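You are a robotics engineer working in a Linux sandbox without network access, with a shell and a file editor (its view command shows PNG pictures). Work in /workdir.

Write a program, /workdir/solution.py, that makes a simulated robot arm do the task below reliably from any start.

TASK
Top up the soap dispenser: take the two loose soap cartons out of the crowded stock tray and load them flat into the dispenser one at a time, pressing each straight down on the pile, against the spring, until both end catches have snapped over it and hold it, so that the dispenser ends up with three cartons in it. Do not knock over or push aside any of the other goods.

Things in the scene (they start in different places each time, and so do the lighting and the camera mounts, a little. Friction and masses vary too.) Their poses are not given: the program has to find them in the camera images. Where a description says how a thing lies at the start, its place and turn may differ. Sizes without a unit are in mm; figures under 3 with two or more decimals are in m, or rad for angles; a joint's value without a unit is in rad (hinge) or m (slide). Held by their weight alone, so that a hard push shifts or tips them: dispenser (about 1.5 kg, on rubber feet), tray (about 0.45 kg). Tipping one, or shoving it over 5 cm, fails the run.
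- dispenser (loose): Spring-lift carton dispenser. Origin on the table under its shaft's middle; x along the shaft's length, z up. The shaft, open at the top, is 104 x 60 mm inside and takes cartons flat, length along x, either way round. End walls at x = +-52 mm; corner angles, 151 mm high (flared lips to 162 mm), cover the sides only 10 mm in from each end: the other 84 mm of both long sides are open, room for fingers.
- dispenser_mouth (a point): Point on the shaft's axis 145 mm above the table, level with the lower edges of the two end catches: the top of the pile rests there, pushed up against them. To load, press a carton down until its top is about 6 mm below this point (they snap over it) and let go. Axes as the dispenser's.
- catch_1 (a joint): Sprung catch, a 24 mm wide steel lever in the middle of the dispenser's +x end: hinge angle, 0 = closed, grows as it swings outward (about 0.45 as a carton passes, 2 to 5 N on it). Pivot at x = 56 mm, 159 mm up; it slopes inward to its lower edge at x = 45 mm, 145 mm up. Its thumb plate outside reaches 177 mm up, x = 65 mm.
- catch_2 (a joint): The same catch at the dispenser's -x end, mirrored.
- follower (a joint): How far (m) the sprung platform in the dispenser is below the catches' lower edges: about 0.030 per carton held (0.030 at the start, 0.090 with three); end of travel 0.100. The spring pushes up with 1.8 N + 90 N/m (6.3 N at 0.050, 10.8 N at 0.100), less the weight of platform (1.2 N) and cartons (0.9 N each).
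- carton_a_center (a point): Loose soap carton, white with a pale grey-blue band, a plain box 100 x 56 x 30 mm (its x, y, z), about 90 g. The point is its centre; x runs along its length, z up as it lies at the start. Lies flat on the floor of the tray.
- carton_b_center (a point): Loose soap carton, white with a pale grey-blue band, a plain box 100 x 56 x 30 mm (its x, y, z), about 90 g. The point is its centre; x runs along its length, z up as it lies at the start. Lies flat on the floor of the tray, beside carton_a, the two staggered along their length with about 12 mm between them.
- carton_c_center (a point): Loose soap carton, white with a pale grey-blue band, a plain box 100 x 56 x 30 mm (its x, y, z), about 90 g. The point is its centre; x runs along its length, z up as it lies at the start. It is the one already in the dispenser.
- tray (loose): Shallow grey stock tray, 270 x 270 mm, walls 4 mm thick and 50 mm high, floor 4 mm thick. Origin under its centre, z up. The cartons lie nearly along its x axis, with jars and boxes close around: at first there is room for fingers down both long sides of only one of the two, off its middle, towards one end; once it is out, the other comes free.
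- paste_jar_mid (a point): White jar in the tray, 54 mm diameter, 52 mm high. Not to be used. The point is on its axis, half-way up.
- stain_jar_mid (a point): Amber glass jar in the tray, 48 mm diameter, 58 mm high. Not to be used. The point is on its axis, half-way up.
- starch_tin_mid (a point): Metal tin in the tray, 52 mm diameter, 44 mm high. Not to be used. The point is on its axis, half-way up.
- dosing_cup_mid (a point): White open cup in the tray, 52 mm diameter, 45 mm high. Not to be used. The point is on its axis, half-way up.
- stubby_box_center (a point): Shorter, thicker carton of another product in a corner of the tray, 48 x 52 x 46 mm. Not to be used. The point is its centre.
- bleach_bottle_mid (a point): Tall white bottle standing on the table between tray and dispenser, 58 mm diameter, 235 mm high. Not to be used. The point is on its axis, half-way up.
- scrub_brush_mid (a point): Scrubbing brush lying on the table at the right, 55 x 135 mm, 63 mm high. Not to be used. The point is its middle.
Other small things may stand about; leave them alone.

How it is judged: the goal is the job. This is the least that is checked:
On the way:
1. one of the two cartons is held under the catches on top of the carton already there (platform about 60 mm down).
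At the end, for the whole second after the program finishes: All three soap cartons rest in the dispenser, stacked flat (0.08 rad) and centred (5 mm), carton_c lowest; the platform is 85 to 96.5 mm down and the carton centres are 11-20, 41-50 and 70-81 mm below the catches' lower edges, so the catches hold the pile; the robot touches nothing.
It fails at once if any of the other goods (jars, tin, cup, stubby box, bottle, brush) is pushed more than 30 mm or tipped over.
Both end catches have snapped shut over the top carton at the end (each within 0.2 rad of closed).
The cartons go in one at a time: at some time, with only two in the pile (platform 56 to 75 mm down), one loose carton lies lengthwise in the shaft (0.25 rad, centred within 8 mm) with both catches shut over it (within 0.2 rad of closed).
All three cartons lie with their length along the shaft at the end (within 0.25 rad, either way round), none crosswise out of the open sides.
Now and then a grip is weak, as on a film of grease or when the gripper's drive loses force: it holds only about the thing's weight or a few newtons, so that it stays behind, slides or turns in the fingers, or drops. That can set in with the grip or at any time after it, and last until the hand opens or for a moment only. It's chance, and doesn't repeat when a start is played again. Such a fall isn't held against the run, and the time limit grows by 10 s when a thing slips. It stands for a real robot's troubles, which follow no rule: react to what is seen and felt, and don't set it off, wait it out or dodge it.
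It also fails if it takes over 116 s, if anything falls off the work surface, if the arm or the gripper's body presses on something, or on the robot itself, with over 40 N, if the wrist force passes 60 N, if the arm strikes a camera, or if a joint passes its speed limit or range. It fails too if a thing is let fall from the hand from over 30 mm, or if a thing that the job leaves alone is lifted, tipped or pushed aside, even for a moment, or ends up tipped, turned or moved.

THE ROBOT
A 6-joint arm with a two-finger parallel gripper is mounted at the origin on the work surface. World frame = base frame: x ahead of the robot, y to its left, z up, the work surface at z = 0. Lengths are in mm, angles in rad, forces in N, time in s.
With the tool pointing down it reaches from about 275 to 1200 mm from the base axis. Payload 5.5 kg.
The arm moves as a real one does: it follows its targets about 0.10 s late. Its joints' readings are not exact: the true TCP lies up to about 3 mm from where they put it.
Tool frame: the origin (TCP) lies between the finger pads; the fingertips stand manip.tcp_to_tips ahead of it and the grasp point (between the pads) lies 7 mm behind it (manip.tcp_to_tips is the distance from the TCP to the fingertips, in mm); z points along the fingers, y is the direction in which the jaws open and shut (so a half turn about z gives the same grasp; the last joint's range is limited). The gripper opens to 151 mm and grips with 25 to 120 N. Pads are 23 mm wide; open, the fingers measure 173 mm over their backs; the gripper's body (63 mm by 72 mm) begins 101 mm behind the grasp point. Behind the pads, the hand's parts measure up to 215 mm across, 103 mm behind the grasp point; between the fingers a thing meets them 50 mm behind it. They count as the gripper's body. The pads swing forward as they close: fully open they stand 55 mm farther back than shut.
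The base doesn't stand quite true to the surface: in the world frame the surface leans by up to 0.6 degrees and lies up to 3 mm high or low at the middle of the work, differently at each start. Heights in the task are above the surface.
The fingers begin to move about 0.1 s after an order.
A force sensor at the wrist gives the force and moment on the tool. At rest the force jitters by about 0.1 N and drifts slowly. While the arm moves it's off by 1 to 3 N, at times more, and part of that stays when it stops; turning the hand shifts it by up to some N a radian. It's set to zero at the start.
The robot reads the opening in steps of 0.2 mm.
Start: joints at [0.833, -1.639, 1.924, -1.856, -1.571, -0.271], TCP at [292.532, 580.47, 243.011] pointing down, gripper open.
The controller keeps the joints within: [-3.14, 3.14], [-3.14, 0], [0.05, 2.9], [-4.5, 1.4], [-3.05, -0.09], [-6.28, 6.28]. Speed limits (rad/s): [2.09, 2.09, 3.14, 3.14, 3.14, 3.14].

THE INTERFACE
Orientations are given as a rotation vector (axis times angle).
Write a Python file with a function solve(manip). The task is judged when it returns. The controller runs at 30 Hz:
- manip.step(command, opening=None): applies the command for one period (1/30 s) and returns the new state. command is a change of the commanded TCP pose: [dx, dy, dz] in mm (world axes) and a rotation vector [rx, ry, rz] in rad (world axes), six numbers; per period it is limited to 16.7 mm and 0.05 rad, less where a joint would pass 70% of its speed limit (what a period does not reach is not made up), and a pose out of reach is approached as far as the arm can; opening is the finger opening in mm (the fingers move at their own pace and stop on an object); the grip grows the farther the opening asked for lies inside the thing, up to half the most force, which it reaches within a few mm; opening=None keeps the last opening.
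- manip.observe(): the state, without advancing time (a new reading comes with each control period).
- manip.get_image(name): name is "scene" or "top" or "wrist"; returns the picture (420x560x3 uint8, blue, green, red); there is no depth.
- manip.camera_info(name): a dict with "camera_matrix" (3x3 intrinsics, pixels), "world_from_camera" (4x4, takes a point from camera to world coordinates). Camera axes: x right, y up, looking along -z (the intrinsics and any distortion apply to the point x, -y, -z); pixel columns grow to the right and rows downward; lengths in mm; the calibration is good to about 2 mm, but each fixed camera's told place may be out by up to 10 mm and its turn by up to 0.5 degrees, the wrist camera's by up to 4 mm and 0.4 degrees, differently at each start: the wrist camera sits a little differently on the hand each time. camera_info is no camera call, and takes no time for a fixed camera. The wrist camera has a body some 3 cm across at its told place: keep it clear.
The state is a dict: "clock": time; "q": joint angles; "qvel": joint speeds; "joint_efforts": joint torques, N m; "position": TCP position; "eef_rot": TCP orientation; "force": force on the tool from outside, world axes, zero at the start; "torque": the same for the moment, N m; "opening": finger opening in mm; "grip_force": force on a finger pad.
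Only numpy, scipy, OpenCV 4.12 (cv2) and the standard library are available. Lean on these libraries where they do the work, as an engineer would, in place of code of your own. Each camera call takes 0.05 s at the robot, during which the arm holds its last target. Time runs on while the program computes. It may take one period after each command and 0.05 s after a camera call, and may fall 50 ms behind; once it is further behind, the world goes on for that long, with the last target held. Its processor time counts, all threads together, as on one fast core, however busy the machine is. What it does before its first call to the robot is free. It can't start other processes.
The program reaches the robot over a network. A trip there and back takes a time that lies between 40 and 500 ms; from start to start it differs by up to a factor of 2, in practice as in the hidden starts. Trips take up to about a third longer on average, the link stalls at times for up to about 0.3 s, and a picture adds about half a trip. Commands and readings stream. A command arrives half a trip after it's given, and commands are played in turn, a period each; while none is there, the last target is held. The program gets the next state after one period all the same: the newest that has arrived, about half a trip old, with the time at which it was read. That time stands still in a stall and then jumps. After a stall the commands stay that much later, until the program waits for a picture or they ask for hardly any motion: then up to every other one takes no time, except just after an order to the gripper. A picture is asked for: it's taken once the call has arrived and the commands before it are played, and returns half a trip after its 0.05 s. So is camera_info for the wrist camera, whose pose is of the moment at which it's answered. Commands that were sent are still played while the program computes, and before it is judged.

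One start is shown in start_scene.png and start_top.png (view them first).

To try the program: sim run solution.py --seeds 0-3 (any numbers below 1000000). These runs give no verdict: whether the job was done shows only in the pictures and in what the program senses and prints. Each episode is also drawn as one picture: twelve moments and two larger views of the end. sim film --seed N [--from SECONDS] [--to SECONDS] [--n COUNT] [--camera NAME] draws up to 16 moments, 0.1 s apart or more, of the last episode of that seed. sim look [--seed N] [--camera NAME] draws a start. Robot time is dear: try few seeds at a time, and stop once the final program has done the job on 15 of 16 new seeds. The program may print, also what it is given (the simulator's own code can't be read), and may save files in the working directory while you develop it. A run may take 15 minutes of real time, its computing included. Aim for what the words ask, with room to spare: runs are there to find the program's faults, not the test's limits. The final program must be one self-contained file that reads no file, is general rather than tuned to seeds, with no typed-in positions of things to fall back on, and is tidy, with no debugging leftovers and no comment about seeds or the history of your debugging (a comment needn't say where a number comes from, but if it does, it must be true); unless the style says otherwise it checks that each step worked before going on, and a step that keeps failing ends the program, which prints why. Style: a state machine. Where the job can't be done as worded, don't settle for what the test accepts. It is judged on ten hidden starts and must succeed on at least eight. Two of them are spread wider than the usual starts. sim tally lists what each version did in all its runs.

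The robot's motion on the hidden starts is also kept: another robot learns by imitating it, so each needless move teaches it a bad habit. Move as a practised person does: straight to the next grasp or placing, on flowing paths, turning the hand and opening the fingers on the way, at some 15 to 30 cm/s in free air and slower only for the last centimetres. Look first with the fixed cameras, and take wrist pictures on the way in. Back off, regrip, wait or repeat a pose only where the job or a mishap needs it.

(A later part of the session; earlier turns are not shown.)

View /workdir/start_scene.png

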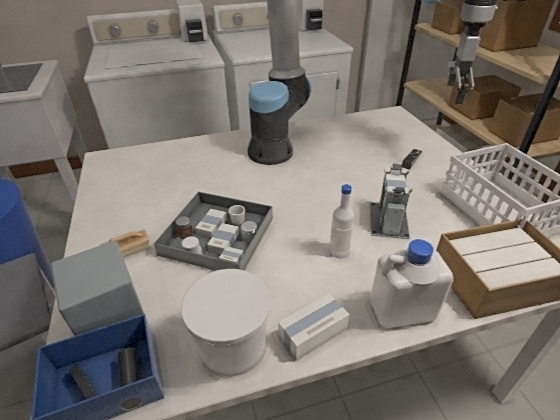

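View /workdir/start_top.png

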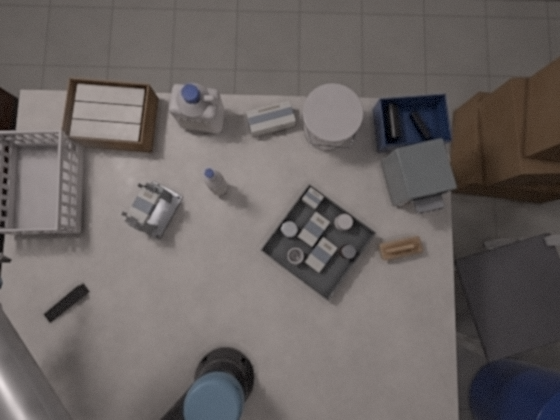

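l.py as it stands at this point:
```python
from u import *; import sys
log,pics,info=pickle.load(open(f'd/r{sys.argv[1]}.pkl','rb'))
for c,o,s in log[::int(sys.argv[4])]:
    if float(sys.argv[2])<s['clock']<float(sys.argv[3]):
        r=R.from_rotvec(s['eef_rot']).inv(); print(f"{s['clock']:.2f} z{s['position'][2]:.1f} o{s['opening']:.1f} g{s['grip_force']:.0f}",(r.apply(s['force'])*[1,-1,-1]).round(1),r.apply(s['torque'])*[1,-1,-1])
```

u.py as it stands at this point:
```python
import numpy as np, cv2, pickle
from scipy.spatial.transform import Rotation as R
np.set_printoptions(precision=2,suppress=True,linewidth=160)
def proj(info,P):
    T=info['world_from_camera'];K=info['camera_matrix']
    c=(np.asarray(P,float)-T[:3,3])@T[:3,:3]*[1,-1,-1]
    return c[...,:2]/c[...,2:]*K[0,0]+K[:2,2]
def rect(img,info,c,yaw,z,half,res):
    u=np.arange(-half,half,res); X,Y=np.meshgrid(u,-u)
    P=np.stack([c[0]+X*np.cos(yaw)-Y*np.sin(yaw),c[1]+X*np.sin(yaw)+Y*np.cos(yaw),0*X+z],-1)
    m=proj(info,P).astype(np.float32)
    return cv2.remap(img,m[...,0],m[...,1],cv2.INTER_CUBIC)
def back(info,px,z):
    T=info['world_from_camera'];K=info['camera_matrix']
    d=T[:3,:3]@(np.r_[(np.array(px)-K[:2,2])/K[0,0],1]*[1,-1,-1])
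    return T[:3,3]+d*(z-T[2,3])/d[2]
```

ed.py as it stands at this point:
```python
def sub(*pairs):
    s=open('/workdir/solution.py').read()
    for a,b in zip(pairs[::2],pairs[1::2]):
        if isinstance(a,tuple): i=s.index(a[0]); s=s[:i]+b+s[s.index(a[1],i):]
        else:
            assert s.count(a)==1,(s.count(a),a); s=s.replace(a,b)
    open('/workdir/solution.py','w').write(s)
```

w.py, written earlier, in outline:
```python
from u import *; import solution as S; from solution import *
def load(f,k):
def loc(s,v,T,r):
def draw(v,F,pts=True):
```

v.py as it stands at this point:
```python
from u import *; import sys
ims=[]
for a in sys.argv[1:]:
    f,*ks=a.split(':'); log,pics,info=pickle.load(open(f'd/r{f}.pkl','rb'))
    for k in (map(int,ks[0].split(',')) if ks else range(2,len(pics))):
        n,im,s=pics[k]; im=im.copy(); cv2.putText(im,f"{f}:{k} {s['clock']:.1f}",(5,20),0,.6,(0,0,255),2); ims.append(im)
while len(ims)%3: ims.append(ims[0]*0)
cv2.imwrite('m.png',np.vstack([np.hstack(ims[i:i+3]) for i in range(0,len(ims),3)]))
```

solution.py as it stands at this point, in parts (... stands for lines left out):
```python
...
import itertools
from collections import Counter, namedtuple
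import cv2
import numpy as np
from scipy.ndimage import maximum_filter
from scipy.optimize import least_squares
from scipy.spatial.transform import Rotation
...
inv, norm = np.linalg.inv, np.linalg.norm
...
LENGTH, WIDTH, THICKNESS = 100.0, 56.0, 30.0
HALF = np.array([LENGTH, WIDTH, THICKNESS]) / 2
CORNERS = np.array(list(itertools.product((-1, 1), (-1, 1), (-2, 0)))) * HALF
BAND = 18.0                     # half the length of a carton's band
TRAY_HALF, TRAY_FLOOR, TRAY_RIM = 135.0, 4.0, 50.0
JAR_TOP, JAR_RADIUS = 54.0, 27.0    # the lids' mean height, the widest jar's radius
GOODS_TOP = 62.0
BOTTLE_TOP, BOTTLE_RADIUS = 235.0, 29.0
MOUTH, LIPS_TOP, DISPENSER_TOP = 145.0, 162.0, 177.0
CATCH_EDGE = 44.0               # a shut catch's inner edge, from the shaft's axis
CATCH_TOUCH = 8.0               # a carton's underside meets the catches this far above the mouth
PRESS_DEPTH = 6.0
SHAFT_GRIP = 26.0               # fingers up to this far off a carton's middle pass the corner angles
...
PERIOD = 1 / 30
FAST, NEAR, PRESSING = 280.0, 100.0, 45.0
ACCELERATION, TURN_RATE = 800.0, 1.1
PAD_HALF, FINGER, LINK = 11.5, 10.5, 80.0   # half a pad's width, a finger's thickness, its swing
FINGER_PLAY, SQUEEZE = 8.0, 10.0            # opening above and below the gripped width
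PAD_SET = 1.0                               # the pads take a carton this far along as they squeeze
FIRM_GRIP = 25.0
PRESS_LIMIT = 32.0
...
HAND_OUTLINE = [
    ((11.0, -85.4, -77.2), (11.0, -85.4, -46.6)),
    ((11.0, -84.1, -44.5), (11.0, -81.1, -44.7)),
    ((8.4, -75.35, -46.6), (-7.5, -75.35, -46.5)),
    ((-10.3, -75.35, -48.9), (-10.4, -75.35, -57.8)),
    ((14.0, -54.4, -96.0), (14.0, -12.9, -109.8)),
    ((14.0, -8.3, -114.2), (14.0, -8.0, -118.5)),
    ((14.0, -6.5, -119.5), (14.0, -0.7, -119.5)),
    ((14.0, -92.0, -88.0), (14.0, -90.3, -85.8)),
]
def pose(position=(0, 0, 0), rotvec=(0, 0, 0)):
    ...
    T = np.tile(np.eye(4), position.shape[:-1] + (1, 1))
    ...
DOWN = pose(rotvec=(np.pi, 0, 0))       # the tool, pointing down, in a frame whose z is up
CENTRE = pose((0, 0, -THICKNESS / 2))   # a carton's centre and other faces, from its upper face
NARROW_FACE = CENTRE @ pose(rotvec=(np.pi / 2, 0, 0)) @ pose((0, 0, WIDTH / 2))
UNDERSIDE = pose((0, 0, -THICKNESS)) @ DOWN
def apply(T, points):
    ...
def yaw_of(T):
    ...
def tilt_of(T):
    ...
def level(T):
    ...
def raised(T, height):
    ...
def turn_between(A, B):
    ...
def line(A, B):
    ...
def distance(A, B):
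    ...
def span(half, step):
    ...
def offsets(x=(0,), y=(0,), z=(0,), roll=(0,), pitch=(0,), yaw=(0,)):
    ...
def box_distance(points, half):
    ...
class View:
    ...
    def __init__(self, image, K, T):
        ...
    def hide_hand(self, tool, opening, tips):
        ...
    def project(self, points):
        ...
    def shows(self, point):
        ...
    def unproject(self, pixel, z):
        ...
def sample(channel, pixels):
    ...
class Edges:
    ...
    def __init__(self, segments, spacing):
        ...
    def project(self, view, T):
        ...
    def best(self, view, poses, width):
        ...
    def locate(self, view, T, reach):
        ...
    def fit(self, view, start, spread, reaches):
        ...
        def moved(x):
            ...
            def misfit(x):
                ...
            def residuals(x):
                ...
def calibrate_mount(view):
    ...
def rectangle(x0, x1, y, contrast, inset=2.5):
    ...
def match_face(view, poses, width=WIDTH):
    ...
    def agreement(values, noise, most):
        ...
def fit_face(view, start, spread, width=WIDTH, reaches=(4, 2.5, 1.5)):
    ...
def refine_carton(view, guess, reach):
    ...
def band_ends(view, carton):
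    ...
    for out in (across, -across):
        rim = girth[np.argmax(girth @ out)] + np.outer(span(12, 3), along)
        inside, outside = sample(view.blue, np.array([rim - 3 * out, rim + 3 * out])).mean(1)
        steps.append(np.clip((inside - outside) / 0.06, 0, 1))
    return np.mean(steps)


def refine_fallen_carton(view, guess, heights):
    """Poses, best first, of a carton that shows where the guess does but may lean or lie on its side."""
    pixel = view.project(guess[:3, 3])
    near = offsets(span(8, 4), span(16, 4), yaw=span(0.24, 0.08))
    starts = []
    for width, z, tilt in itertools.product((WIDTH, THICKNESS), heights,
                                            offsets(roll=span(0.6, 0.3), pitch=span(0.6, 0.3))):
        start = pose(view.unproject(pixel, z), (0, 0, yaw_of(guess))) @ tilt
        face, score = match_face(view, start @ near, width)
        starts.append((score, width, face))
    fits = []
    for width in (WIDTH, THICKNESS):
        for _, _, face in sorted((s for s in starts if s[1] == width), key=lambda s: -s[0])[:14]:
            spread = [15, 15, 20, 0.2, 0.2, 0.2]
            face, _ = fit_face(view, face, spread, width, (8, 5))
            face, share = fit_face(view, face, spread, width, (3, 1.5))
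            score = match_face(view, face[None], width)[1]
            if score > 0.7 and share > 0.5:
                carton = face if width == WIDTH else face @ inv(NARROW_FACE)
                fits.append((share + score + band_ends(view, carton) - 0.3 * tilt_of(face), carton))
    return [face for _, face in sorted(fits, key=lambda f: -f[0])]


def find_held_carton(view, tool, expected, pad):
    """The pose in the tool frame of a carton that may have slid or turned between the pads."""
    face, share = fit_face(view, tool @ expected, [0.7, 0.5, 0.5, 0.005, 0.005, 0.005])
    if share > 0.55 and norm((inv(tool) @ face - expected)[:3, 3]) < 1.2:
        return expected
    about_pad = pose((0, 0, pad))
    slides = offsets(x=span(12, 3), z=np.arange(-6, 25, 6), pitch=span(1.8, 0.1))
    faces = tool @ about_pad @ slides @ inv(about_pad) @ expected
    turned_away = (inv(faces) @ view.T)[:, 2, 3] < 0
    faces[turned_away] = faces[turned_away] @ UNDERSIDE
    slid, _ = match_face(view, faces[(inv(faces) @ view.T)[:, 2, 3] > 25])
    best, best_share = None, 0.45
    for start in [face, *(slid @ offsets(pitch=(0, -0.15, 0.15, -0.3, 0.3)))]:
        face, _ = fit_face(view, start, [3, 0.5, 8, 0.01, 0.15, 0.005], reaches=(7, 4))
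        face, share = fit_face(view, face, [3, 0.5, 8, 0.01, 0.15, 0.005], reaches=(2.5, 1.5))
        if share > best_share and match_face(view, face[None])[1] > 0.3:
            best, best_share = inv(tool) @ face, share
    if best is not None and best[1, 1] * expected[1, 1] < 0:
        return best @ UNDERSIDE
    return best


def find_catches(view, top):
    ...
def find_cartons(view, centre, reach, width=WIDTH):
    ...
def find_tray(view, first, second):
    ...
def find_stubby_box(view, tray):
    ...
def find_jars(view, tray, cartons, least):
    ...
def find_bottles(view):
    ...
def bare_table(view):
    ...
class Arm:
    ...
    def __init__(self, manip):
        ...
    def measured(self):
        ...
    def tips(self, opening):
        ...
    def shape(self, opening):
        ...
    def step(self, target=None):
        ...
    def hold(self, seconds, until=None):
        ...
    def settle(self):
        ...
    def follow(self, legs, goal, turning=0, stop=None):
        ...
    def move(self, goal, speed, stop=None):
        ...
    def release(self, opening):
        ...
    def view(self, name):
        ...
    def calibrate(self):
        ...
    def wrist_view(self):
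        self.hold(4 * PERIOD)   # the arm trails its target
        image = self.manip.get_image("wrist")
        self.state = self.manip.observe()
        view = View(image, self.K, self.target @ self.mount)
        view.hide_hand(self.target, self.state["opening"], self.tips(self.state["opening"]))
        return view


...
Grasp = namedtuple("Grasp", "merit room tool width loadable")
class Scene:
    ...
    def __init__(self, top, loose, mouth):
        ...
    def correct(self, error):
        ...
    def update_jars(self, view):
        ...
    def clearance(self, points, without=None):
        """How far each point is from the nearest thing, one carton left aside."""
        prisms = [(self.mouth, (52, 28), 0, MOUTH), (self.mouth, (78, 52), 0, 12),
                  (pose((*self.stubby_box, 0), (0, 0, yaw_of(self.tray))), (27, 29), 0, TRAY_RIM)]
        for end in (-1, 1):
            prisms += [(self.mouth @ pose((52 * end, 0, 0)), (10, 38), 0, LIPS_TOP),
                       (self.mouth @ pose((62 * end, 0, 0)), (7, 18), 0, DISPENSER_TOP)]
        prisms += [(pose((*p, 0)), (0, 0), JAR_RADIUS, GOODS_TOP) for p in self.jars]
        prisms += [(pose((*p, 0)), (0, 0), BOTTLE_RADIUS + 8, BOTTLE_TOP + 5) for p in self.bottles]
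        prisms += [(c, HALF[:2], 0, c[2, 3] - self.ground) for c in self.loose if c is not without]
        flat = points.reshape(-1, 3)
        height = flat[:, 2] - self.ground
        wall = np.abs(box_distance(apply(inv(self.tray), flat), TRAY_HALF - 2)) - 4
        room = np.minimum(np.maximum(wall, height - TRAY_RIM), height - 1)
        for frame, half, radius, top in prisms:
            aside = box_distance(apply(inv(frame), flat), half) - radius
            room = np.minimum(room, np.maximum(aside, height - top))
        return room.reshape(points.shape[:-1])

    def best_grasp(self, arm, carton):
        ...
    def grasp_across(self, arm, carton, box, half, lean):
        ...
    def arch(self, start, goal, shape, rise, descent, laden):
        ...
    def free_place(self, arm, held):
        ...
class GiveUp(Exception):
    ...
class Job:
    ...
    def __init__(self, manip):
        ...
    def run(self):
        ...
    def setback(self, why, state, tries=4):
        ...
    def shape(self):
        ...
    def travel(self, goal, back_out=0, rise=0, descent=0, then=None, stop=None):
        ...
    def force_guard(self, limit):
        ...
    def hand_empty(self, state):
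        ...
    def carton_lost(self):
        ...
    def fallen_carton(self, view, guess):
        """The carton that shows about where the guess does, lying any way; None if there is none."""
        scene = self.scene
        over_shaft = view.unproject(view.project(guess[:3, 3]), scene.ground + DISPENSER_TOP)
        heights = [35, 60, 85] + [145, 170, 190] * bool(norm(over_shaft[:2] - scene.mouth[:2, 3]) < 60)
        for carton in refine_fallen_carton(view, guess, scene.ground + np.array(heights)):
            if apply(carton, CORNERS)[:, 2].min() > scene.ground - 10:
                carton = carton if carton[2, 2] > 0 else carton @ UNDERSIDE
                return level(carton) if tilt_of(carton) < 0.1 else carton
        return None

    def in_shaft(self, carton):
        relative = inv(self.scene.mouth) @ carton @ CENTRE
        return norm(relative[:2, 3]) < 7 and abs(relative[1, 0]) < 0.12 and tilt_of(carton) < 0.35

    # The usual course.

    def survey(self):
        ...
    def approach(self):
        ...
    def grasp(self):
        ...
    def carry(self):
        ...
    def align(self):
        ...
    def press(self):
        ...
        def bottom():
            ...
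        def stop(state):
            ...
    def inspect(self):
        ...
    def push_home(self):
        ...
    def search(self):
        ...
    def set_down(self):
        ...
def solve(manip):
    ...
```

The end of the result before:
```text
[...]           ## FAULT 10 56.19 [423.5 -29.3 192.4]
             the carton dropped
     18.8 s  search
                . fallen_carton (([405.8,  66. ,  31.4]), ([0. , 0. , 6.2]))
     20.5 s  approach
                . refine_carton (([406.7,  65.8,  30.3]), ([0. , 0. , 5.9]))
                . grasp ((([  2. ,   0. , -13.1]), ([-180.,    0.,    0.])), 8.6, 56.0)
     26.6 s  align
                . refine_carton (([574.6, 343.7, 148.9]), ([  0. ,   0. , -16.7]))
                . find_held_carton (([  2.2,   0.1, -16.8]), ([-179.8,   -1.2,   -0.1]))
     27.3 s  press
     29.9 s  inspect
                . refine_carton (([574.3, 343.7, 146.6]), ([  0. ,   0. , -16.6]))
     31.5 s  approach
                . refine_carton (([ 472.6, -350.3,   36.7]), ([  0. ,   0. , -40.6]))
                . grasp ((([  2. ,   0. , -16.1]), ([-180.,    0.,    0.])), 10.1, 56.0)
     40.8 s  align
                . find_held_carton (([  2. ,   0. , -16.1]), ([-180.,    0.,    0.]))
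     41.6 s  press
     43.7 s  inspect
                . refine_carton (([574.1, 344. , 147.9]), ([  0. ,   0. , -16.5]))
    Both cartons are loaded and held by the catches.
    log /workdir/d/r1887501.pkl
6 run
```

```bash
cd /workdir; python3 v.py 1888132:4,5,6,7,8 1882575:4,6 1882604:4 1886620:5,7,8,9; python3 l.py 1886620 33.5 40 1 | awk '{print $1,$2,$3,$4}' | awk '$4!=p{print} {p=$4}' | tr '\n' ';'
cat > fin.py <<'E'
from u import *; import sys
ims=[]
for f in sys.argv[1:]:
    im=pickle.load(open(f'd/r{f}.pkl','rb'))[1][-1][1]; im=cv2.resize(im[90:280,215:335],None,fx=2,fy=2,interpolation=cv2.INTER_CUBIC); cv2.putText(im,f,(5,15),0,.5,(0,0,255)); ims.append(im)
while len(ims)%8: ims.append(ims[0]*0)
cv2.imwrite('m2.png',np.vstack([np.hstack(ims[i:i+8]) for i in range(0,len(ims),8)]))
E
python3 fin.py 1886620 1882575 1882604 1880041 1888132 1887501 1777266 1774814
```

View /workdir/m.png

View /workdir/m2.png

```text
33.53 z42.7 o64.1 g0;33.97 z15.3 o54.1 g61;34.00 z15.5 o54.1 g62;34.40 z15.7 o53.8 g63;34.47 z17.3 o55.2 g27;34.50 z19.3 o55.7 g13;34.53 z22.2 o55.7 g10;34.57 z26.0 o55.7 g9;34.77 z67.1 o55.7 g8;34.86 z92.5 o55.7 g7;34.89 z101.8 o55.7 g6;34.93 z113.4 o55.5 g4;34.97 z122.7 o48.2 g0;38.52 z14.4 o54.1 g62;38.68 z14.4 o54.1 g63;38.74 z14.3 o55.2 g27;38.78 z14.1 o55.7 g9;38.82 z14.0 o55.7 g7;39.05 z18.8 o55.7 g6;39.12 z25.9 o55.7 g5;39.15 z30.9 o55.7 g4;39.17 z35.1 o55.7 g3;39.22 z43.4 o49.6 g0;
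```

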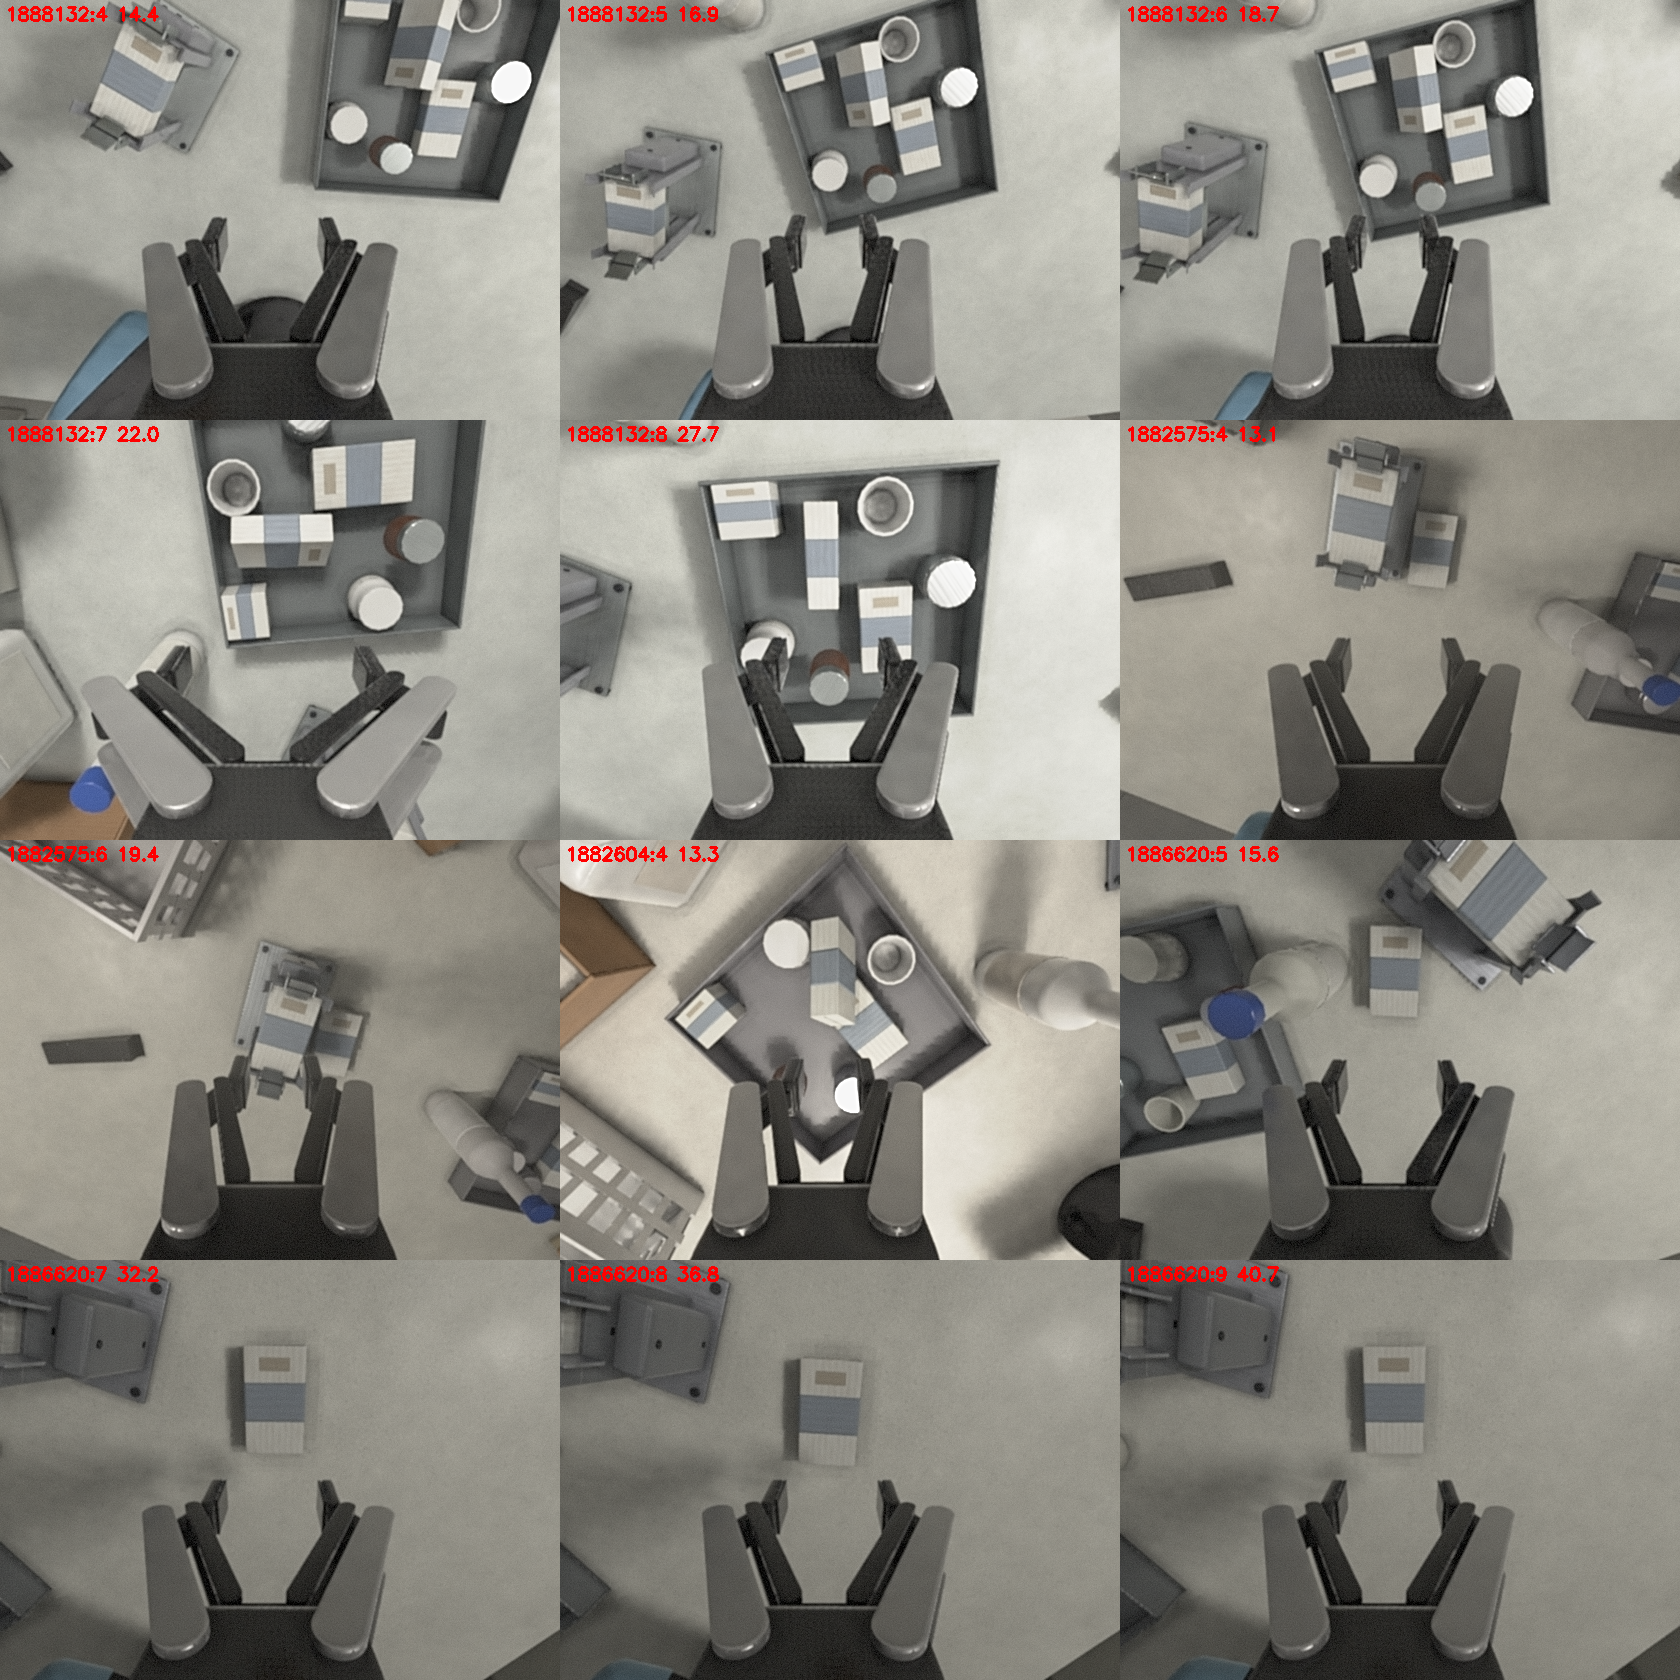

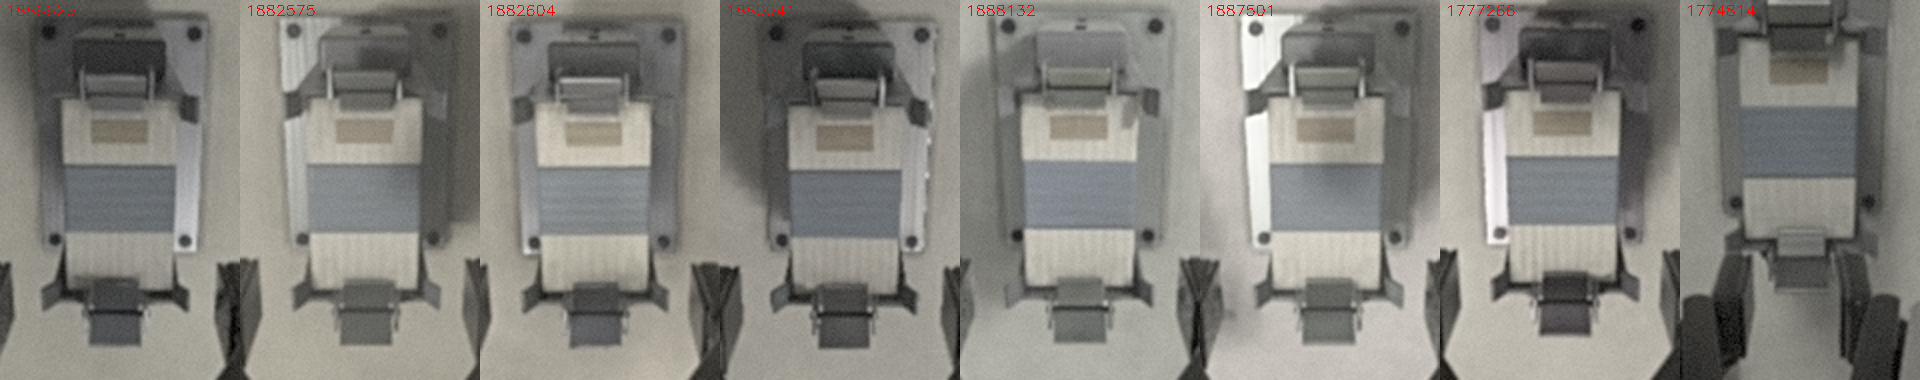

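```bash
cd /workdir; python3 - <<'E'
from ed import sub
sub("    return [face for _, face in sorted(fits, key=lambda f: -f[0])]\n","    return fits\n",
'"""Poses, best first, of a carton that shows where the guess does but may lean or lie on its side."""','"""Fits (quality, pose) of a carton that shows where the guess does, at about one of the\n    given heights. It may lean or lie on its side."""',
("        for carton in refine_fallen_carton","    def in_shaft"),'''        best, best_quality = None, 1.5
        for quality, carton in refine_fallen_carton(view, guess, scene.ground + np.array(heights)):
            carton = carton if carton[2, 2] > 0 else carton @ UNDERSIDE
            corners = np.sort(apply(carton, CORNERS)[:, 2]) - scene.ground
            on_dispenser = box_distance(apply(inv(scene.mouth), (carton @ CENTRE)[:3, 3]), HALF[:2]) < 12
            lowest, highest = (MOUTH - 60, DISPENSER_TOP) if on_dispenser else (-10, GOODS_TOP + 5)
            quality += 0.3 * (corners[3] < 12)      # lying squarely on a face is most likely
            if lowest < corners[0] < highest and quality > best_quality:
                best, best_quality = carton, quality
        return level(best) if best is not None and tilt_of(best) < 0.1 else best

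''',
"share > 0.55 and norm((inv","share > 0.48 and norm((inv",
'''        self.state = self.manip.observe()
        view =''','''        self.state = self.manip.observe()
        if norm(self.state["qvel"]) < 0.01 and norm(self.state["position"] - self.target[:3, 3]) > 1:
            self.target = self.measured()   # the target was out of reach
        view =''',
'''        for frame, half, radius, top in prisms:
            aside = box_distance(apply(inv(frame), flat), half) - radius
            room = np.minimum(room, np.maximum(aside, height - top))
        return room.reshape''','''        for frame, half, radius, top in prisms:
            low = height < top + 40
            aside = box_distance(apply(inv(frame), flat[low]), half) - radius
            room[low] = np.minimum(room[low], np.maximum(aside, height[low] - top))
        return np.minimum(room, 40).reshape''',
"How far each point is from the nearest thing, one carton left aside.","How far, up to 40 mm, each point is from the nearest thing; one carton may be left aside.")
E
cat > t8.py <<'E'
from w import *
class M:
    tcp_to_tips=11.
    def observe(s): return dict(position=np.zeros(3),eef_rot=np.zeros(3),opening=60)
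for f,k,m,g,gr in((1888132,4,P(421,213,145,-22),(515,-95),3),(1888132,6,P(421,213,145,-22),(520,-95),3),(1888132,7,P(421,213,145,-22),(520,-95),3),(1882575,4,P(460,319,145,19),(461,223),1),(1882604,4,P(515,-267,148,-24),(590,112),5)):
    v,T=load(f,k); j=Job(M()); j.scene=type('S',(),dict(mouth=m,ground=gr))
    G=sorted(find_cartons(v,(*g,53),230)+find_cartons(v,(*g,53),230,THICKNESS),key=lambda g:-g[0]); print(f,k)
    for s,x in G[:6]:
        if s>.75: print('  ',round(s,2),fmt(j.fallen_carton(v,x)))
E
python3 t8.py; sed -n '/^class GiveUp/,$p' solution.py; awk 'length>110' solution.py | wc -l; wc -l solution.py
```

```text
1888132 4
   0.93 [ 435.8 -162.1   36.4    0.     0.     5.6]
   0.92 [ 521.9 -106.9   41.2   76.   -10.8    5.5]
   0.91 [ 435.8 -162.2   36.3    0.     0.     5.5]
   0.8 [508.3 -99.   46.6  60.6  13.3  -2.4]
1888132 6
   0.94 [ 512.4 -102.9   39.8   85.1   13.3    0.7]
   0.94 [ 436.8 -161.9   38.6    0.     0.     5.6]
   0.93 [ 436.8 -161.9   38.7    0.     0.     5.6]
1888132 7
   0.95 [ 437.6 -162.1   38.2    0.     0.     5.5]
   0.93 [ 437.6 -162.1   38.2    0.     0.     5.5]
   0.91 [518.9 -85.2  47.3 -56.9  -1.4   1.2]
1882575 4
   0.87 [459.7 319.4 146.6   0.    0.   18.8]
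   0.84 None
   0.84 [459.7 319.4 146.6   0.    0.   18.8]
   0.84 None
   0.84 [461.9 224.2  29.3   0.    0.   24.4]
   0.81 [461.9 224.3  29.1   0.    0.   24.4]
1882604 4
   0.95 [584.5 100.6  56.2  71.   26.2 -39.2]
   0.84 [519.6 124.8  39.3   0.    0.    0.8]
   0.81 [520.  124.   40.8   0.    0.   -0.1]
   0.77 None
class GiveUp(Exception):
    pass


class Job:
    """The state machine: each state is a method that returns the next one, or None when done."""

    def __init__(self, manip):
        self.arm = Arm(manip)
        self.scene = None
        self.setbacks = Counter()
        self.loaded = 0
        self.scene_corrected = self.mouth_measured = False
        self.carton = self.plan = None      # the carton in work, and the grasp for it
        self.held = None                    # its pose in the tool frame while it is in the hand
        self.lost_at = None

    def run(self):
        state = self.survey
        while state:
            print(f"{self.arm.state['clock']:5.1f} s  {state.__name__}")
            state = state()

    # Helpers.

    def setback(self, why, state, tries=4):
        self.setbacks[why] += 1
        if self.setbacks[why] > tries:
            raise GiveUp(why)
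        print(f"         {why}")
        return state

    def shape(self):
        hand = self.arm.shape(self.arm.opening if self.held is None else self.plan.width)
        if self.held is None:
            return hand
        underside = offsets(span(LENGTH / 2, 25), span(WIDTH / 2, WIDTH / 2), (-THICKNESS, 0))
        return np.vstack([hand, apply(self.held, underside[:, :3, 3])])

    def travel(self, goal, back_out=0, rise=0, descent=0, then=None, stop=None):
        """One flowing move: back out along the fingers, arch over to the goal, and go straight on
        to then = (pose, speed)."""
        start = self.arm.target @ pose((0, 0, -back_out))
        legs = [(line(self.arm.target, start), FAST)] if back_out else []
        turning = len(legs)
        legs.append((self.scene.arch(start, goal, self.shape(), rise, descent, self.held is not None), FAST))
        if then:
            legs.append((line(goal, then[0]), then[1]))
        return self.arm.follow(legs, goal, turning, stop)

    def force_guard(self, limit):
        rest = self.arm.state["force"]
        return lambda state: norm(state["force"] - rest) > limit

    def hand_empty(self, state):
        return state["opening"] < self.plan.width - 0.6 * SQUEEZE

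    def carton_lost(self):
        self.lost_at = (self.arm.measured() @ self.held)[:3, 3]
        self.held = None
        self.arm.opening = WIDTH + FINGER_PLAY
        if norm(self.lost_at[:2] - self.carton[:2, 3]) < 25:
            self.scene.loose.append(self.carton)
            return self.setback("the carton stayed behind", self.approach, 5)
        return self.setback("the carton dropped", self.search)

    def fallen_carton(self, view, guess):
        """The carton that shows about where the guess does, lying any way; None if there is none."""
        scene = self.scene
        over_shaft = view.unproject(view.project(guess[:3, 3]), scene.ground + DISPENSER_TOP)
        heights = [35, 60, 85] + [145, 170, 190] * bool(norm(over_shaft[:2] - scene.mouth[:2, 3]) < 60)
        best, best_quality = None, 1.5
        for quality, carton in refine_fallen_carton(view, guess, scene.ground + np.array(heights)):
            carton = carton if carton[2, 2] > 0 else carton @ UNDERSIDE
            corners = np.sort(apply(carton, CORNERS)[:, 2]) - scene.ground
            on_dispenser = box_distance(apply(inv(scene.mouth), (carton @ CENTRE)[:3, 3]), HALF[:2]) < 12
            lowest, highest = (MOUTH - 60, DISPENSER_TOP) if on_dispenser else (-10, GOODS_TOP + 5)
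            quality += 0.3 * (corners[3] < 12)      # lying squarely on a face is most likely
            if lowest < corners[0] < highest and quality > best_quality:
                best, best_quality = carton, quality
        return level(best) if best is not None and tilt_of(best) < 0.1 else best

    def in_shaft(self, carton):
        relative = inv(self.scene.mouth) @ carton @ CENTRE
        return norm(relative[:2, 3]) < 7 and abs(relative[1, 0]) < 0.12 and tilt_of(carton) < 0.35

    # The usual course.

    def survey(self):
        """Find the things with the top camera, and the wrist camera's place on the hand."""
        top = self.arm.view("top")
        if not self.arm.calibrate():
            return self.setback("the wrist camera does not show the gripper", self.survey)
        faces = [face for _, face in find_cartons(top, (500, 0, TRAY_RIM), 600)[:3]]
        if len(faces) < 3:
            return self.setback("the top camera does not show three cartons", self.survey)
        faces = min(itertools.permutations(faces), key=lambda f: distance(f[0], f[1]))
        fine = offsets(span(4, 1), span(4, 1), yaw=span(0.1, 0.02))
        cartons = []
        for face, z in zip(faces, (TRAY_FLOOR + THICKNESS, TRAY_FLOOR + THICKNESS, MOUTH)):
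            guess = pose(top.unproject(top.project(face[:3, 3]), z), (0, 0, yaw_of(face)))
            cartons.append(match_face(top, guess @ fine)[0])
        self.scene = Scene(top, cartons[:2], cartons[2])
        if distance(*cartons[:2]) > TRAY_HALF or not self.scene.bottles:
            return self.setback("the top camera does not show the tray and the bottle", self.survey)
        return self.approach

    def approach(self):
        """Go over the carton that is freest, and measure it and its neighbours."""
        arm, scene = self.arm, self.scene
        plans = [scene.best_grasp(arm, carton) for carton in scene.loose]
        # The carton in work keeps its turn while it can be gripped, and one on the dispenser must go first.
        k = np.argmax([plan.merit + 20 * (carton is self.carton and plan.room > 0) + 100 * (carton[2, 3] > MOUTH)
                       for plan, carton in zip(plans, scene.loose)])
        corners = apply(scene.loose[k], CORNERS)
        above = pose((*corners.mean(0)[:2], corners[:, 2].max()), (0, 0, yaw_of(plans[k].tool)))
        arm.opening = plans[k].width + FINGER_PLAY
        look = above @ pose((-50 if norm(above[:2, 3]) > 350 else 0, 0, 100)) @ DOWN
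        while scene.clearance(apply(look, self.shape())).min() < 15:
            look = raised(look, 15)
        self.travel(look, descent=min(120, 0.4 * distance(look, arm.target)))

        view = arm.wrist_view()
        carton = refine_carton(view, scene.loose[k], 28) if tilt_of(scene.loose[k]) < 0.1 else None
        if carton is None:
            carton = self.fallen_carton(view, scene.loose[k] @ CENTRE)
        if carton is None:
            self.lost_at = scene.loose.pop(k)[:3, 3]
            return self.setback("the carton is not where it was expected", self.search)
        if not self.scene_corrected:
            scene.correct(carton[:3, 3] - scene.loose[k][:3, 3])
            self.scene_corrected = True
        scene.loose[k] = carton
        for i, other in enumerate(scene.loose):
            if i != k and distance(other, carton) < 150:
                seen = refine_carton(view, other, 8)
                scene.loose[i] = other if seen is None else seen
        if distance(carton, scene.tray) < 1.5 * TRAY_HALF:
            scene.update_jars(view)
        self.carton, self.plan = carton, scene.best_grasp(arm, carton)
        if self.plan.room < -1:
            return self.setback("there is no room for the fingers", self.approach, 2)
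        return self.grasp

    def grasp(self):
        arm, plan = self.arm, self.plan
        arm.opening = plan.width + FINGER_PLAY
        entry = plan.tool @ pose((0, 0, -55))
        if not self.travel(entry, descent=25, then=(plan.tool, NEAR), stop=self.force_guard(12)):
            arm.move(raised(arm.target, 50), NEAR)
            return self.setback("the fingers met something", self.approach, 2)
        arm.opening = plan.width - SQUEEZE
        firm = arm.hold(1.3, lambda state: state["grip_force"] > FIRM_GRIP)
        if not firm or abs(arm.state["opening"] - plan.width) > 5:
            arm.release(plan.width + FINGER_PLAY)
            arm.move(entry, FAST)
            return self.setback("the grip did not take", self.approach)
        self.held = pose((0, 0, PAD_SET)) @ inv(plan.tool) @ self.carton
        self.scene.loose = [c for c in self.scene.loose if c is not self.carton]
        return self.carry

    def carry(self):
        """Take the carton to above the dispenser; a little short of it if the camera has yet to
        see the pile past the carton."""
        scene = self.scene
        if not self.plan.loadable:
            return self.set_down
        goal = scene.mouth @ pose((-self.held[0, 3], 0, 100)) @ DOWN
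        if not self.mouth_measured:
            goals = scene.mouth @ offsets((-35, -55), (-85, 85), (100, 125, 160)) @ DOWN
            room = scene.clearance(apply(goals, self.shape())).min(1)
            way = (norm(goals[:, :3, 3] - self.arm.target[:3, 3], axis=1)
                   + norm(goals[:, :3, 3] - goal[:3, 3], axis=1))
            goal = goals[np.argmin(way + 100 * np.maximum(0, 25 - room))]
        low = self.arm.target[2, 3] < MOUTH
        self.travel(goal, back_out=60 if low else 25, rise=80 * low, stop=self.hand_empty)
        return self.carton_lost() if self.hand_empty(self.arm.state) else self.align

    def align(self):
        """Measure how the carton sits in the hand and, the first time, where the shaft is."""
        arm = self.arm
        view = arm.wrist_view()
        if not self.mouth_measured:
            top = refine_carton(view, self.scene.mouth, 24)
            if top is None:
                arm.move(raised(arm.target, 20), NEAR)
                return self.setback("the pile in the dispenser does not show", self.align)
            self.scene.mouth, self.mouth_measured = top, True
        if self.hand_empty(arm.state):
            return self.carton_lost()
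        held = find_held_carton(view, arm.target, self.held, arm.tips(WIDTH) - 10)
        if held is None:
            return self.setback("the carton in the hand does not show", self.align)
        self.held = held
        if tilt_of(self.held) > 0.4:
            return self.setback("the carton has turned in the fingers", self.set_down)
        return self.press

    def press(self):
        """Press the carton straight down past the catches and let go. If the grip is weak, or the
        hand would not fit between the shaft's corners, only seat it on the catches."""
        arm, mouth = self.arm, self.scene.mouth
        axis = self.held[:3, 0] * np.sign(self.held[0, 0])
        held = pose(self.held[:3, 3], (0, -np.arctan2(axis[2], axis[0]), 0)) @ DOWN
        flush = mouth @ inv(held)
        touch_z = flush[2, 3] + THICKNESS + CATCH_TOUCH
        firm = arm.state["grip_force"] > FIRM_GRIP and tilt_of(held) < 0.08 and abs(held[0, 3]) < SHAFT_GRIP + 1
        end = raised(flush, -PRESS_DEPTH if firm else THICKNESS + 3)
        entry = raised(flush, THICKNESS + LIPS_TOP - MOUTH + 6)
        jammed = self.force_guard(PRESS_LIMIT)
        rest, early, upset = arm.state["force"][2], None, False

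        def bottom():
            """The end of the stroke, corrected by how early the catches were felt."""
            return end if early is None else raised(end, max(-4, early - np.clip(early / 2, -1.5, 1.5)))

        def stop(state):
            nonlocal early, upset
            z, load = state["position"][2], state["force"][2] - rest
            if load < 2:
                early = None
            elif early is None and z < entry[2, 3] and load > 3.5:
                early = z - touch_z
            upset = jammed(state) or self.hand_empty(state) or firm and state["grip_force"] < FIRM_GRIP
            return upset or arm.target[2, 3] < bottom()[2, 3] + 2

        descent = np.clip(arm.target[2, 3] - entry[2, 3], 0, 35)
        self.travel(entry, descent=descent, then=(raised(end, -5), PRESSING), stop=stop)
        if not upset:
            arm.move(bottom(), PRESSING)
        elif self.hand_empty(arm.state):
            return self.carton_lost()
        elif arm.target[2, 3] > touch_z + 4:
            if arm.target[2, 3] < entry[2, 3] + 10:
                arm.move(raised(arm.target, 25), NEAR)
            return self.setback("the carton slipped or caught on the way in", self.align)
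        if upset or not firm:
            arm.settle()
            if self.hand_empty(arm.state):
                return self.carton_lost()
        arm.hold(0.1)
        self.held = None
        arm.release(WIDTH + 2 * FINGER_PLAY)
        return self.inspect

    def inspect(self):
        """Lift the hand and see whether the pile's top is flat under both catches."""
        arm, mouth = self.arm, self.scene.mouth
        # Fingers that are not wide open must stand back, out of the camera's way.
        along = np.clip(apply(inv(mouth), arm.target[:3, 3])[0], -30, 10 if arm.opening > WIDTH else -30)
        self.travel(mouth @ pose((along, 0, 105)) @ DOWN, back_out=40, rise=15)
        view = arm.wrist_view()
        top = refine_carton(view, mouth, 8)
        if top is None:
            top = self.fallen_carton(view, raised(mouth, 25))
        if top is None:
            return self.setback("the top of the pile does not show", self.inspect, 2)
        if not self.in_shaft(top):
            self.scene.loose.append(top)
            return self.setback("the carton lies askew on the dispenser", self.approach)
        catches = find_catches(view, top)
        if abs(top[2, 3] - mouth[2, 3]) > 5 or np.abs(catches).max() > CATCH_EDGE + 4:
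            self.carton = top
            return self.setback("the catches do not hold the carton", self.push_home)
        # Shadows can pass for a catch's edge, so the catches count only half in placing the shaft.
        off_centre = catches.mean() / 2 if abs(np.ptp(catches) - 2 * CATCH_EDGE) < 1.5 else 0
        self.scene.mouth = level(top @ pose((off_centre, 0, 0)))
        self.loaded += 1
        return self.approach if self.loaded < 2 else None

    # Mishaps.

    def push_home(self):
        """Push the carton that lies in the shaft down with the fingertips, easing it to the middle."""
        arm, mouth = self.arm, self.scene.mouth
        arm.release(30)
        end = mouth @ pose((0, 0, arm.tips(30) - PRESS_DEPTH)) @ DOWN
        x, y, z = apply(inv(mouth), (self.carton @ CENTRE)[:3, 3])
        touch = mouth @ pose((x, y, max(z + THICKNESS / 2, 10) + arm.tips(30))) @ DOWN
        centred = raised(end, touch[2, 3] - end[2, 3] - 10)
        entry = raised(touch, 12)
        arm.follow([(line(arm.target, entry), FAST), (line(entry, touch), PRESSING),
                    (line(touch, centred), PRESSING), (line(centred, end), PRESSING)],
                   end, stop=self.force_guard(PRESS_LIMIT))
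        arm.hold(0.1)
        return self.inspect

    def search(self):
        """Look from high up for a carton that was lost."""
        arm, scene = self.arm, self.scene
        outward = pose((*self.lost_at[:2], scene.ground), (0, 0, np.arctan2(*self.lost_at[1::-1])))
        for shift in ((-50, 0), (-50, 130), (-50, -130), (-170, 0), (50, 0)):
            look = outward @ pose((*shift, 285)) @ DOWN
            look[:2, 3] *= max(1, 310 / norm(look[:2, 3]))
            self.travel(look)
            view = arm.wrist_view()
            centre = (*apply(look, (70, 0, 0))[:2], scene.ground + 50)
            guesses = find_cartons(view, centre, 230) + find_cartons(view, centre, 230, THICKNESS)
            guesses = [guess for score, guess in sorted(guesses, key=lambda g: -g[0]) if score > 0.75]
            if distance(outward, scene.mouth) < 120:
                guesses.insert(0, raised(scene.mouth, 35))
            tried = list(scene.loose)
            for guess in guesses[:8]:
                if any(distance(guess, other) < 15 for other in tried):
                    continue
                tried.append(guess)
                carton = self.fallen_carton(view, guess)
                if carton is None or any(norm(carton[:3, 3] - known[:3, 3]) < 18
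                                         for known in (scene.mouth, *scene.loose)):
                    continue
                self.carton = carton
                if self.mouth_measured and self.in_shaft(carton):
                    return self.push_home
                scene.loose.append(carton)
                return self.approach
        raise GiveUp("the lost carton is nowhere to be seen")

    def set_down(self):
        """Lay the carton flat on bare table, to grip it afresh."""
        arm, scene = self.arm, self.scene
        place = scene.free_place(arm, self.held)
        if place is None:
            raise GiveUp("there is no room on the table to lay the carton down")
        low = arm.target[2, 3] < MOUTH
        self.travel(raised(place, 35), back_out=60 * low, rise=60 * low, descent=80, stop=self.hand_empty)
        arm.settle()
        rest = arm.state["force"][2]
        arm.move(raised(place, 5), NEAR)
        arm.settle()
        while arm.state["force"][2] < rest + 3 and arm.target[2, 3] > place[2, 3] - 4:
            if self.hand_empty(arm.state):
                return self.carton_lost()
            arm.move(raised(arm.target, -1.5), NEAR)
            arm.settle()
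        self.lost_at = (arm.target @ self.held)[:3, 3]
        self.held = None
        arm.release(self.plan.width + 20)
        arm.move(arm.target @ pose((0, 0, -60)), FAST)
        return self.search


def solve(manip):
    try:
        Job(manip).run()
        print("Both cartons are loaded and held by the catches.")
    except GiveUp as reason:
        print(f"Stopped: {reason}.")
2
1061 solution.py
```

```bash
cd /workdir; python3 - <<'E'
from ed import sub
sub(("def refine_fallen_carton","def find_held_carton"),'''def refine_fallen_carton(view, guess, ground, heights):
    """Fits (quality, pose) of a carton that shows where the guess does. It may lie flat or on its
    side on the ground, or lean with its top at about one of the given heights above it."""
    pixel = view.project(guess[:3, 3])
    near = offsets(span(8, 4), span(16, 4), yaw=span(0.24, 0.08))
    tilts = offsets(roll=span(0.6, 0.3), pitch=span(0.6, 0.3))

    def at_height(z):
        return pose(view.unproject(pixel, ground + z), (0, 0, yaw_of(guess)))

    fits = []
    for width, top in ((WIDTH, THICKNESS), (THICKNESS, WIDTH)):
        lying, _ = match_face(view, at_height(top + TRAY_FLOOR / 2) @ near, width)
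        leaning = sorted((match_face(view, at_height(z) @ tilt @ near, width)
                          for z in heights for tilt in tilts), key=lambda m: -m[1])
        starts = [(face, [15, 15, 3, 0.01, 0.01, 0.2]) for face in lying @ offsets(y=span(18, 9))]
        starts += [(face, [15, 15, 20, 0.2, 0.2, 0.2]) for face, _ in leaning[:12]]
        for face, spread in starts:
            face, _ = fit_face(view, face, spread, width, (8, 5))
            face, share = fit_face(view, face, spread, width, (3, 1.5))
            score = match_face(view, face[None], width)[1]
            if score > 0.7 and share > 0.5:
                carton = face if width == WIDTH else face @ inv(NARROW_FACE)
                fits.append((share + score + band_ends(view, carton) - 0.3 * tilt_of(face), carton))
    return fits


''',
"scene.ground + np.array(heights))","scene.ground, heights)",
"        end = mouth @ pose((0, 0, arm.tips(30) - PRESS_DEPTH)) @ DOWN\n","        end = mouth @ pose((0, 0, arm.tips(30) - PRESS_DEPTH - self.pushes)) @ DOWN\n        self.pushes += 1    # a push that has to be repeated goes a millimetre deeper\n",
"        self.loaded = 0\n","        self.loaded = self.pushes = 0\n",
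"        self.loaded += 1\n","        self.loaded, self.pushes = self.loaded + 1, 0\n",
("        # The carton in work keeps","        corners = apply(scene.loose[k]"),'''        # The carton in work keeps its turn if it can be gripped; one on the dispenser goes first.
        k = np.argmax([plan.merit + 20 * (carton is self.carton and plan.room > 0)
                       + 100 * (carton[2, 3] > MOUTH) for plan, carton in zip(plans, scene.loose)])
''',
'''firm = arm.state["grip_force"] > FIRM_GRIP and tilt_of(held) < 0.08 and abs(held[0, 3]) < SHAFT_GRIP + 1''',
'''firm = (arm.state["grip_force"] > FIRM_GRIP and tilt_of(held) < 0.08
                and abs(held[0, 3]) < SHAFT_GRIP + 1)''',
"        underside = offsets(span(LENGTH / 2, 25)","        box = offsets(span(LENGTH / 2, 25)","underside[:, :3, 3]","box[:, :3, 3]",
"    def shape(self):\n",'    def shape(self):\n        """Points on the hand and on what it holds, in the tool frame."""\n',
"    def grasp(self):\n",'    def grasp(self):\n        """Lower the fingers beside the carton, close them and check the grip."""\n',
"    def setback(self, why, state, tries=4):\n",'    def setback(self, why, state, tries=4):\n        """Go on with a state after something went wrong, unless that keeps happening."""\n')
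E
python3 t8.py; grep -n '^def \|^class ' solution.py | tr '\n' ' ' | cut -c1-2500; sim run solution.py --seeds 100-107 | grep -v -E ' s  (survey|approach|grasp|carry|align|press|inspect)$|printed|drawn'
```

```text
1888132 4
   0.93 [ 435.8 -162.3   36.2    0.     0.     5.5]
   0.92 None
   0.91 [ 435.8 -162.2   36.2    0.     0.     5.4]
   0.8 None
1888132 6
   0.94 [ 518.3 -100.8   28.2   89.9   -0.1    1.5]
   0.94 [ 436.4 -162.4   36.4    0.     0.     5.5]
   0.93 [ 436.4 -162.6   35.9    0.     0.     5.6]
1888132 7
   0.95 [ 437.6 -162.1   38.2    0.     0.     5.5]
   0.93 [ 437.6 -162.1   38.2    0.     0.     5.5]
   0.91 [518.9 -85.2  47.3 -56.9  -1.4   1.2]
1882575 4
   0.87 [459.7 319.4 146.6   0.    0.   18.8]
   0.84 None
   0.84 [459.7 319.4 146.6   0.    0.   18.8]
   0.84 [513.7 367.6  22.3 -90.    0.1  19.4]
   0.84 [461.9 224.3  29.7   0.    0.   24.3]
   0.81 [461.9 224.3  29.3   0.    0.   24.3]
1882604 4
   0.95 [584.5 100.6  55.4  71.   25.8 -39.2]
   0.84 [519.3 124.8  38.5   0.    0.    0.6]
   0.81 [519.4 124.7  38.8   0.    0.    0.6]
   0.77 None
63:def pose(position=(0, 0, 0), rotvec=(0, 0, 0)): 78:def apply(T, points): 84:def yaw_of(T): 88:def tilt_of(T): 92:def level(T): 98:def raised(T, height): 102:def turn_between(A, B): 106:def line(A, B): 110:def distance(A, B): 115:def span(half, step): 119:def offsets(x=(0,), y=(0,), z=(0,), roll=(0,), pitch=(0,), yaw=(0,)): 125:def box_distance(points, half): 133:class View: 172:def sample(channel, pixels): 177:class Edges: 247:def calibrate_mount(view): 258:def rectangle(x0, x1, y, contrast, inset=2.5): 268:def match_face(view, poses, width=WIDTH): 290:def fit_face(view, start, spread, width=WIDTH, reaches=(4, 2.5, 1.5)): 306:def refine_carton(view, guess, reach): 316:def band_ends(view, carton): 329:def refine_fallen_carton(view, guess, ground, heights): 356:def find_held_carton(view, tool, expected, pad): 378:def find_catches(view, top): 391:def find_cartons(view, centre, reach, width=WIDTH):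 417:def find_tray(view, first, second): 425:def find_stubby_box(view, tray): 433:def find_jars(view, tray, cartons, least): 461:def find_bottles(view): 468:def bare_table(view): 478:class Arm: 587:class Scene: 718:class GiveUp(Exception): 722:class Job: 1064:def solve(manip): 
seed 100: ran (25.52 s, 0.82 s of it while the program computed)
  peaks (forces smoothed over 0.04 s; joint_speed as a share of its limit): {'wrist_N': 14.17, 'joint_speed': 0.26}
    Both cartons are loaded and held by the catches.
seed 101: ran (27.56 s, 0.97 s of it while the program computed)
  peaks (forces smoothed over 0.04 s; joint_speed as a share of its limit): {'wrist_N': 13.41, 'joint_speed': 0.29}
    Both cartons are loaded and held by the catches.
seed 102: ran (26.11 s, 0.82 s of it while the program computed)
  peaks (forces smoothed over 0.04 s; joint_speed as a share of its limit): {'wrist_N': 16.04, 'joint_speed': 0.27}
    Both cartons are loaded and held by the catches.
seed 103: ran (43.13 s, 2.12 s of it while the program computed)
  peaks (forces smoothed over 0.04 s; joint_speed as a share of its limit): {'wrist_N': 22.69, 'joint_speed': 0.37}
     20.7 s  set_down
     27.6 s  search
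    Both cartons are loaded and held by the catches.
seed 104: ran (24.65 s, 0.76 s of it while the program computed)
  peaks (forces smoothed over 0.04 s; joint_speed as a share of its limit): {'wrist_N': 17.33, 'joint_speed': 0.25}
    Both cartons are loaded and held by the catches.
seed 105: ran (25.25 s, 0.82 s of it while the program computed)
  peaks (forces smoothed over 0.04 s; joint_speed as a share of its limit): {'wrist_N': 17.92, 'joint_speed': 0.28}
    Both cartons are loaded and held by the catches.
seed 106: ran (27.95 s, 0.81 s of it while the program computed)
  peaks (forces smoothed over 0.04 s; joint_speed as a share of its limit): {'wrist_N': 14.55, 'joint_speed': 0.31}
    Both cartons are loaded and held by the catches.
seed 107: ran (23.56 s, 0.84 s of it while the program computed)
  peaks (forces smoothed over 0.04 s; joint_speed as a share of its limit): {'wrist_N': 17.31, 'joint_speed': 0.3}
    Both cartons are loaded and held by the catches.
8 run
```

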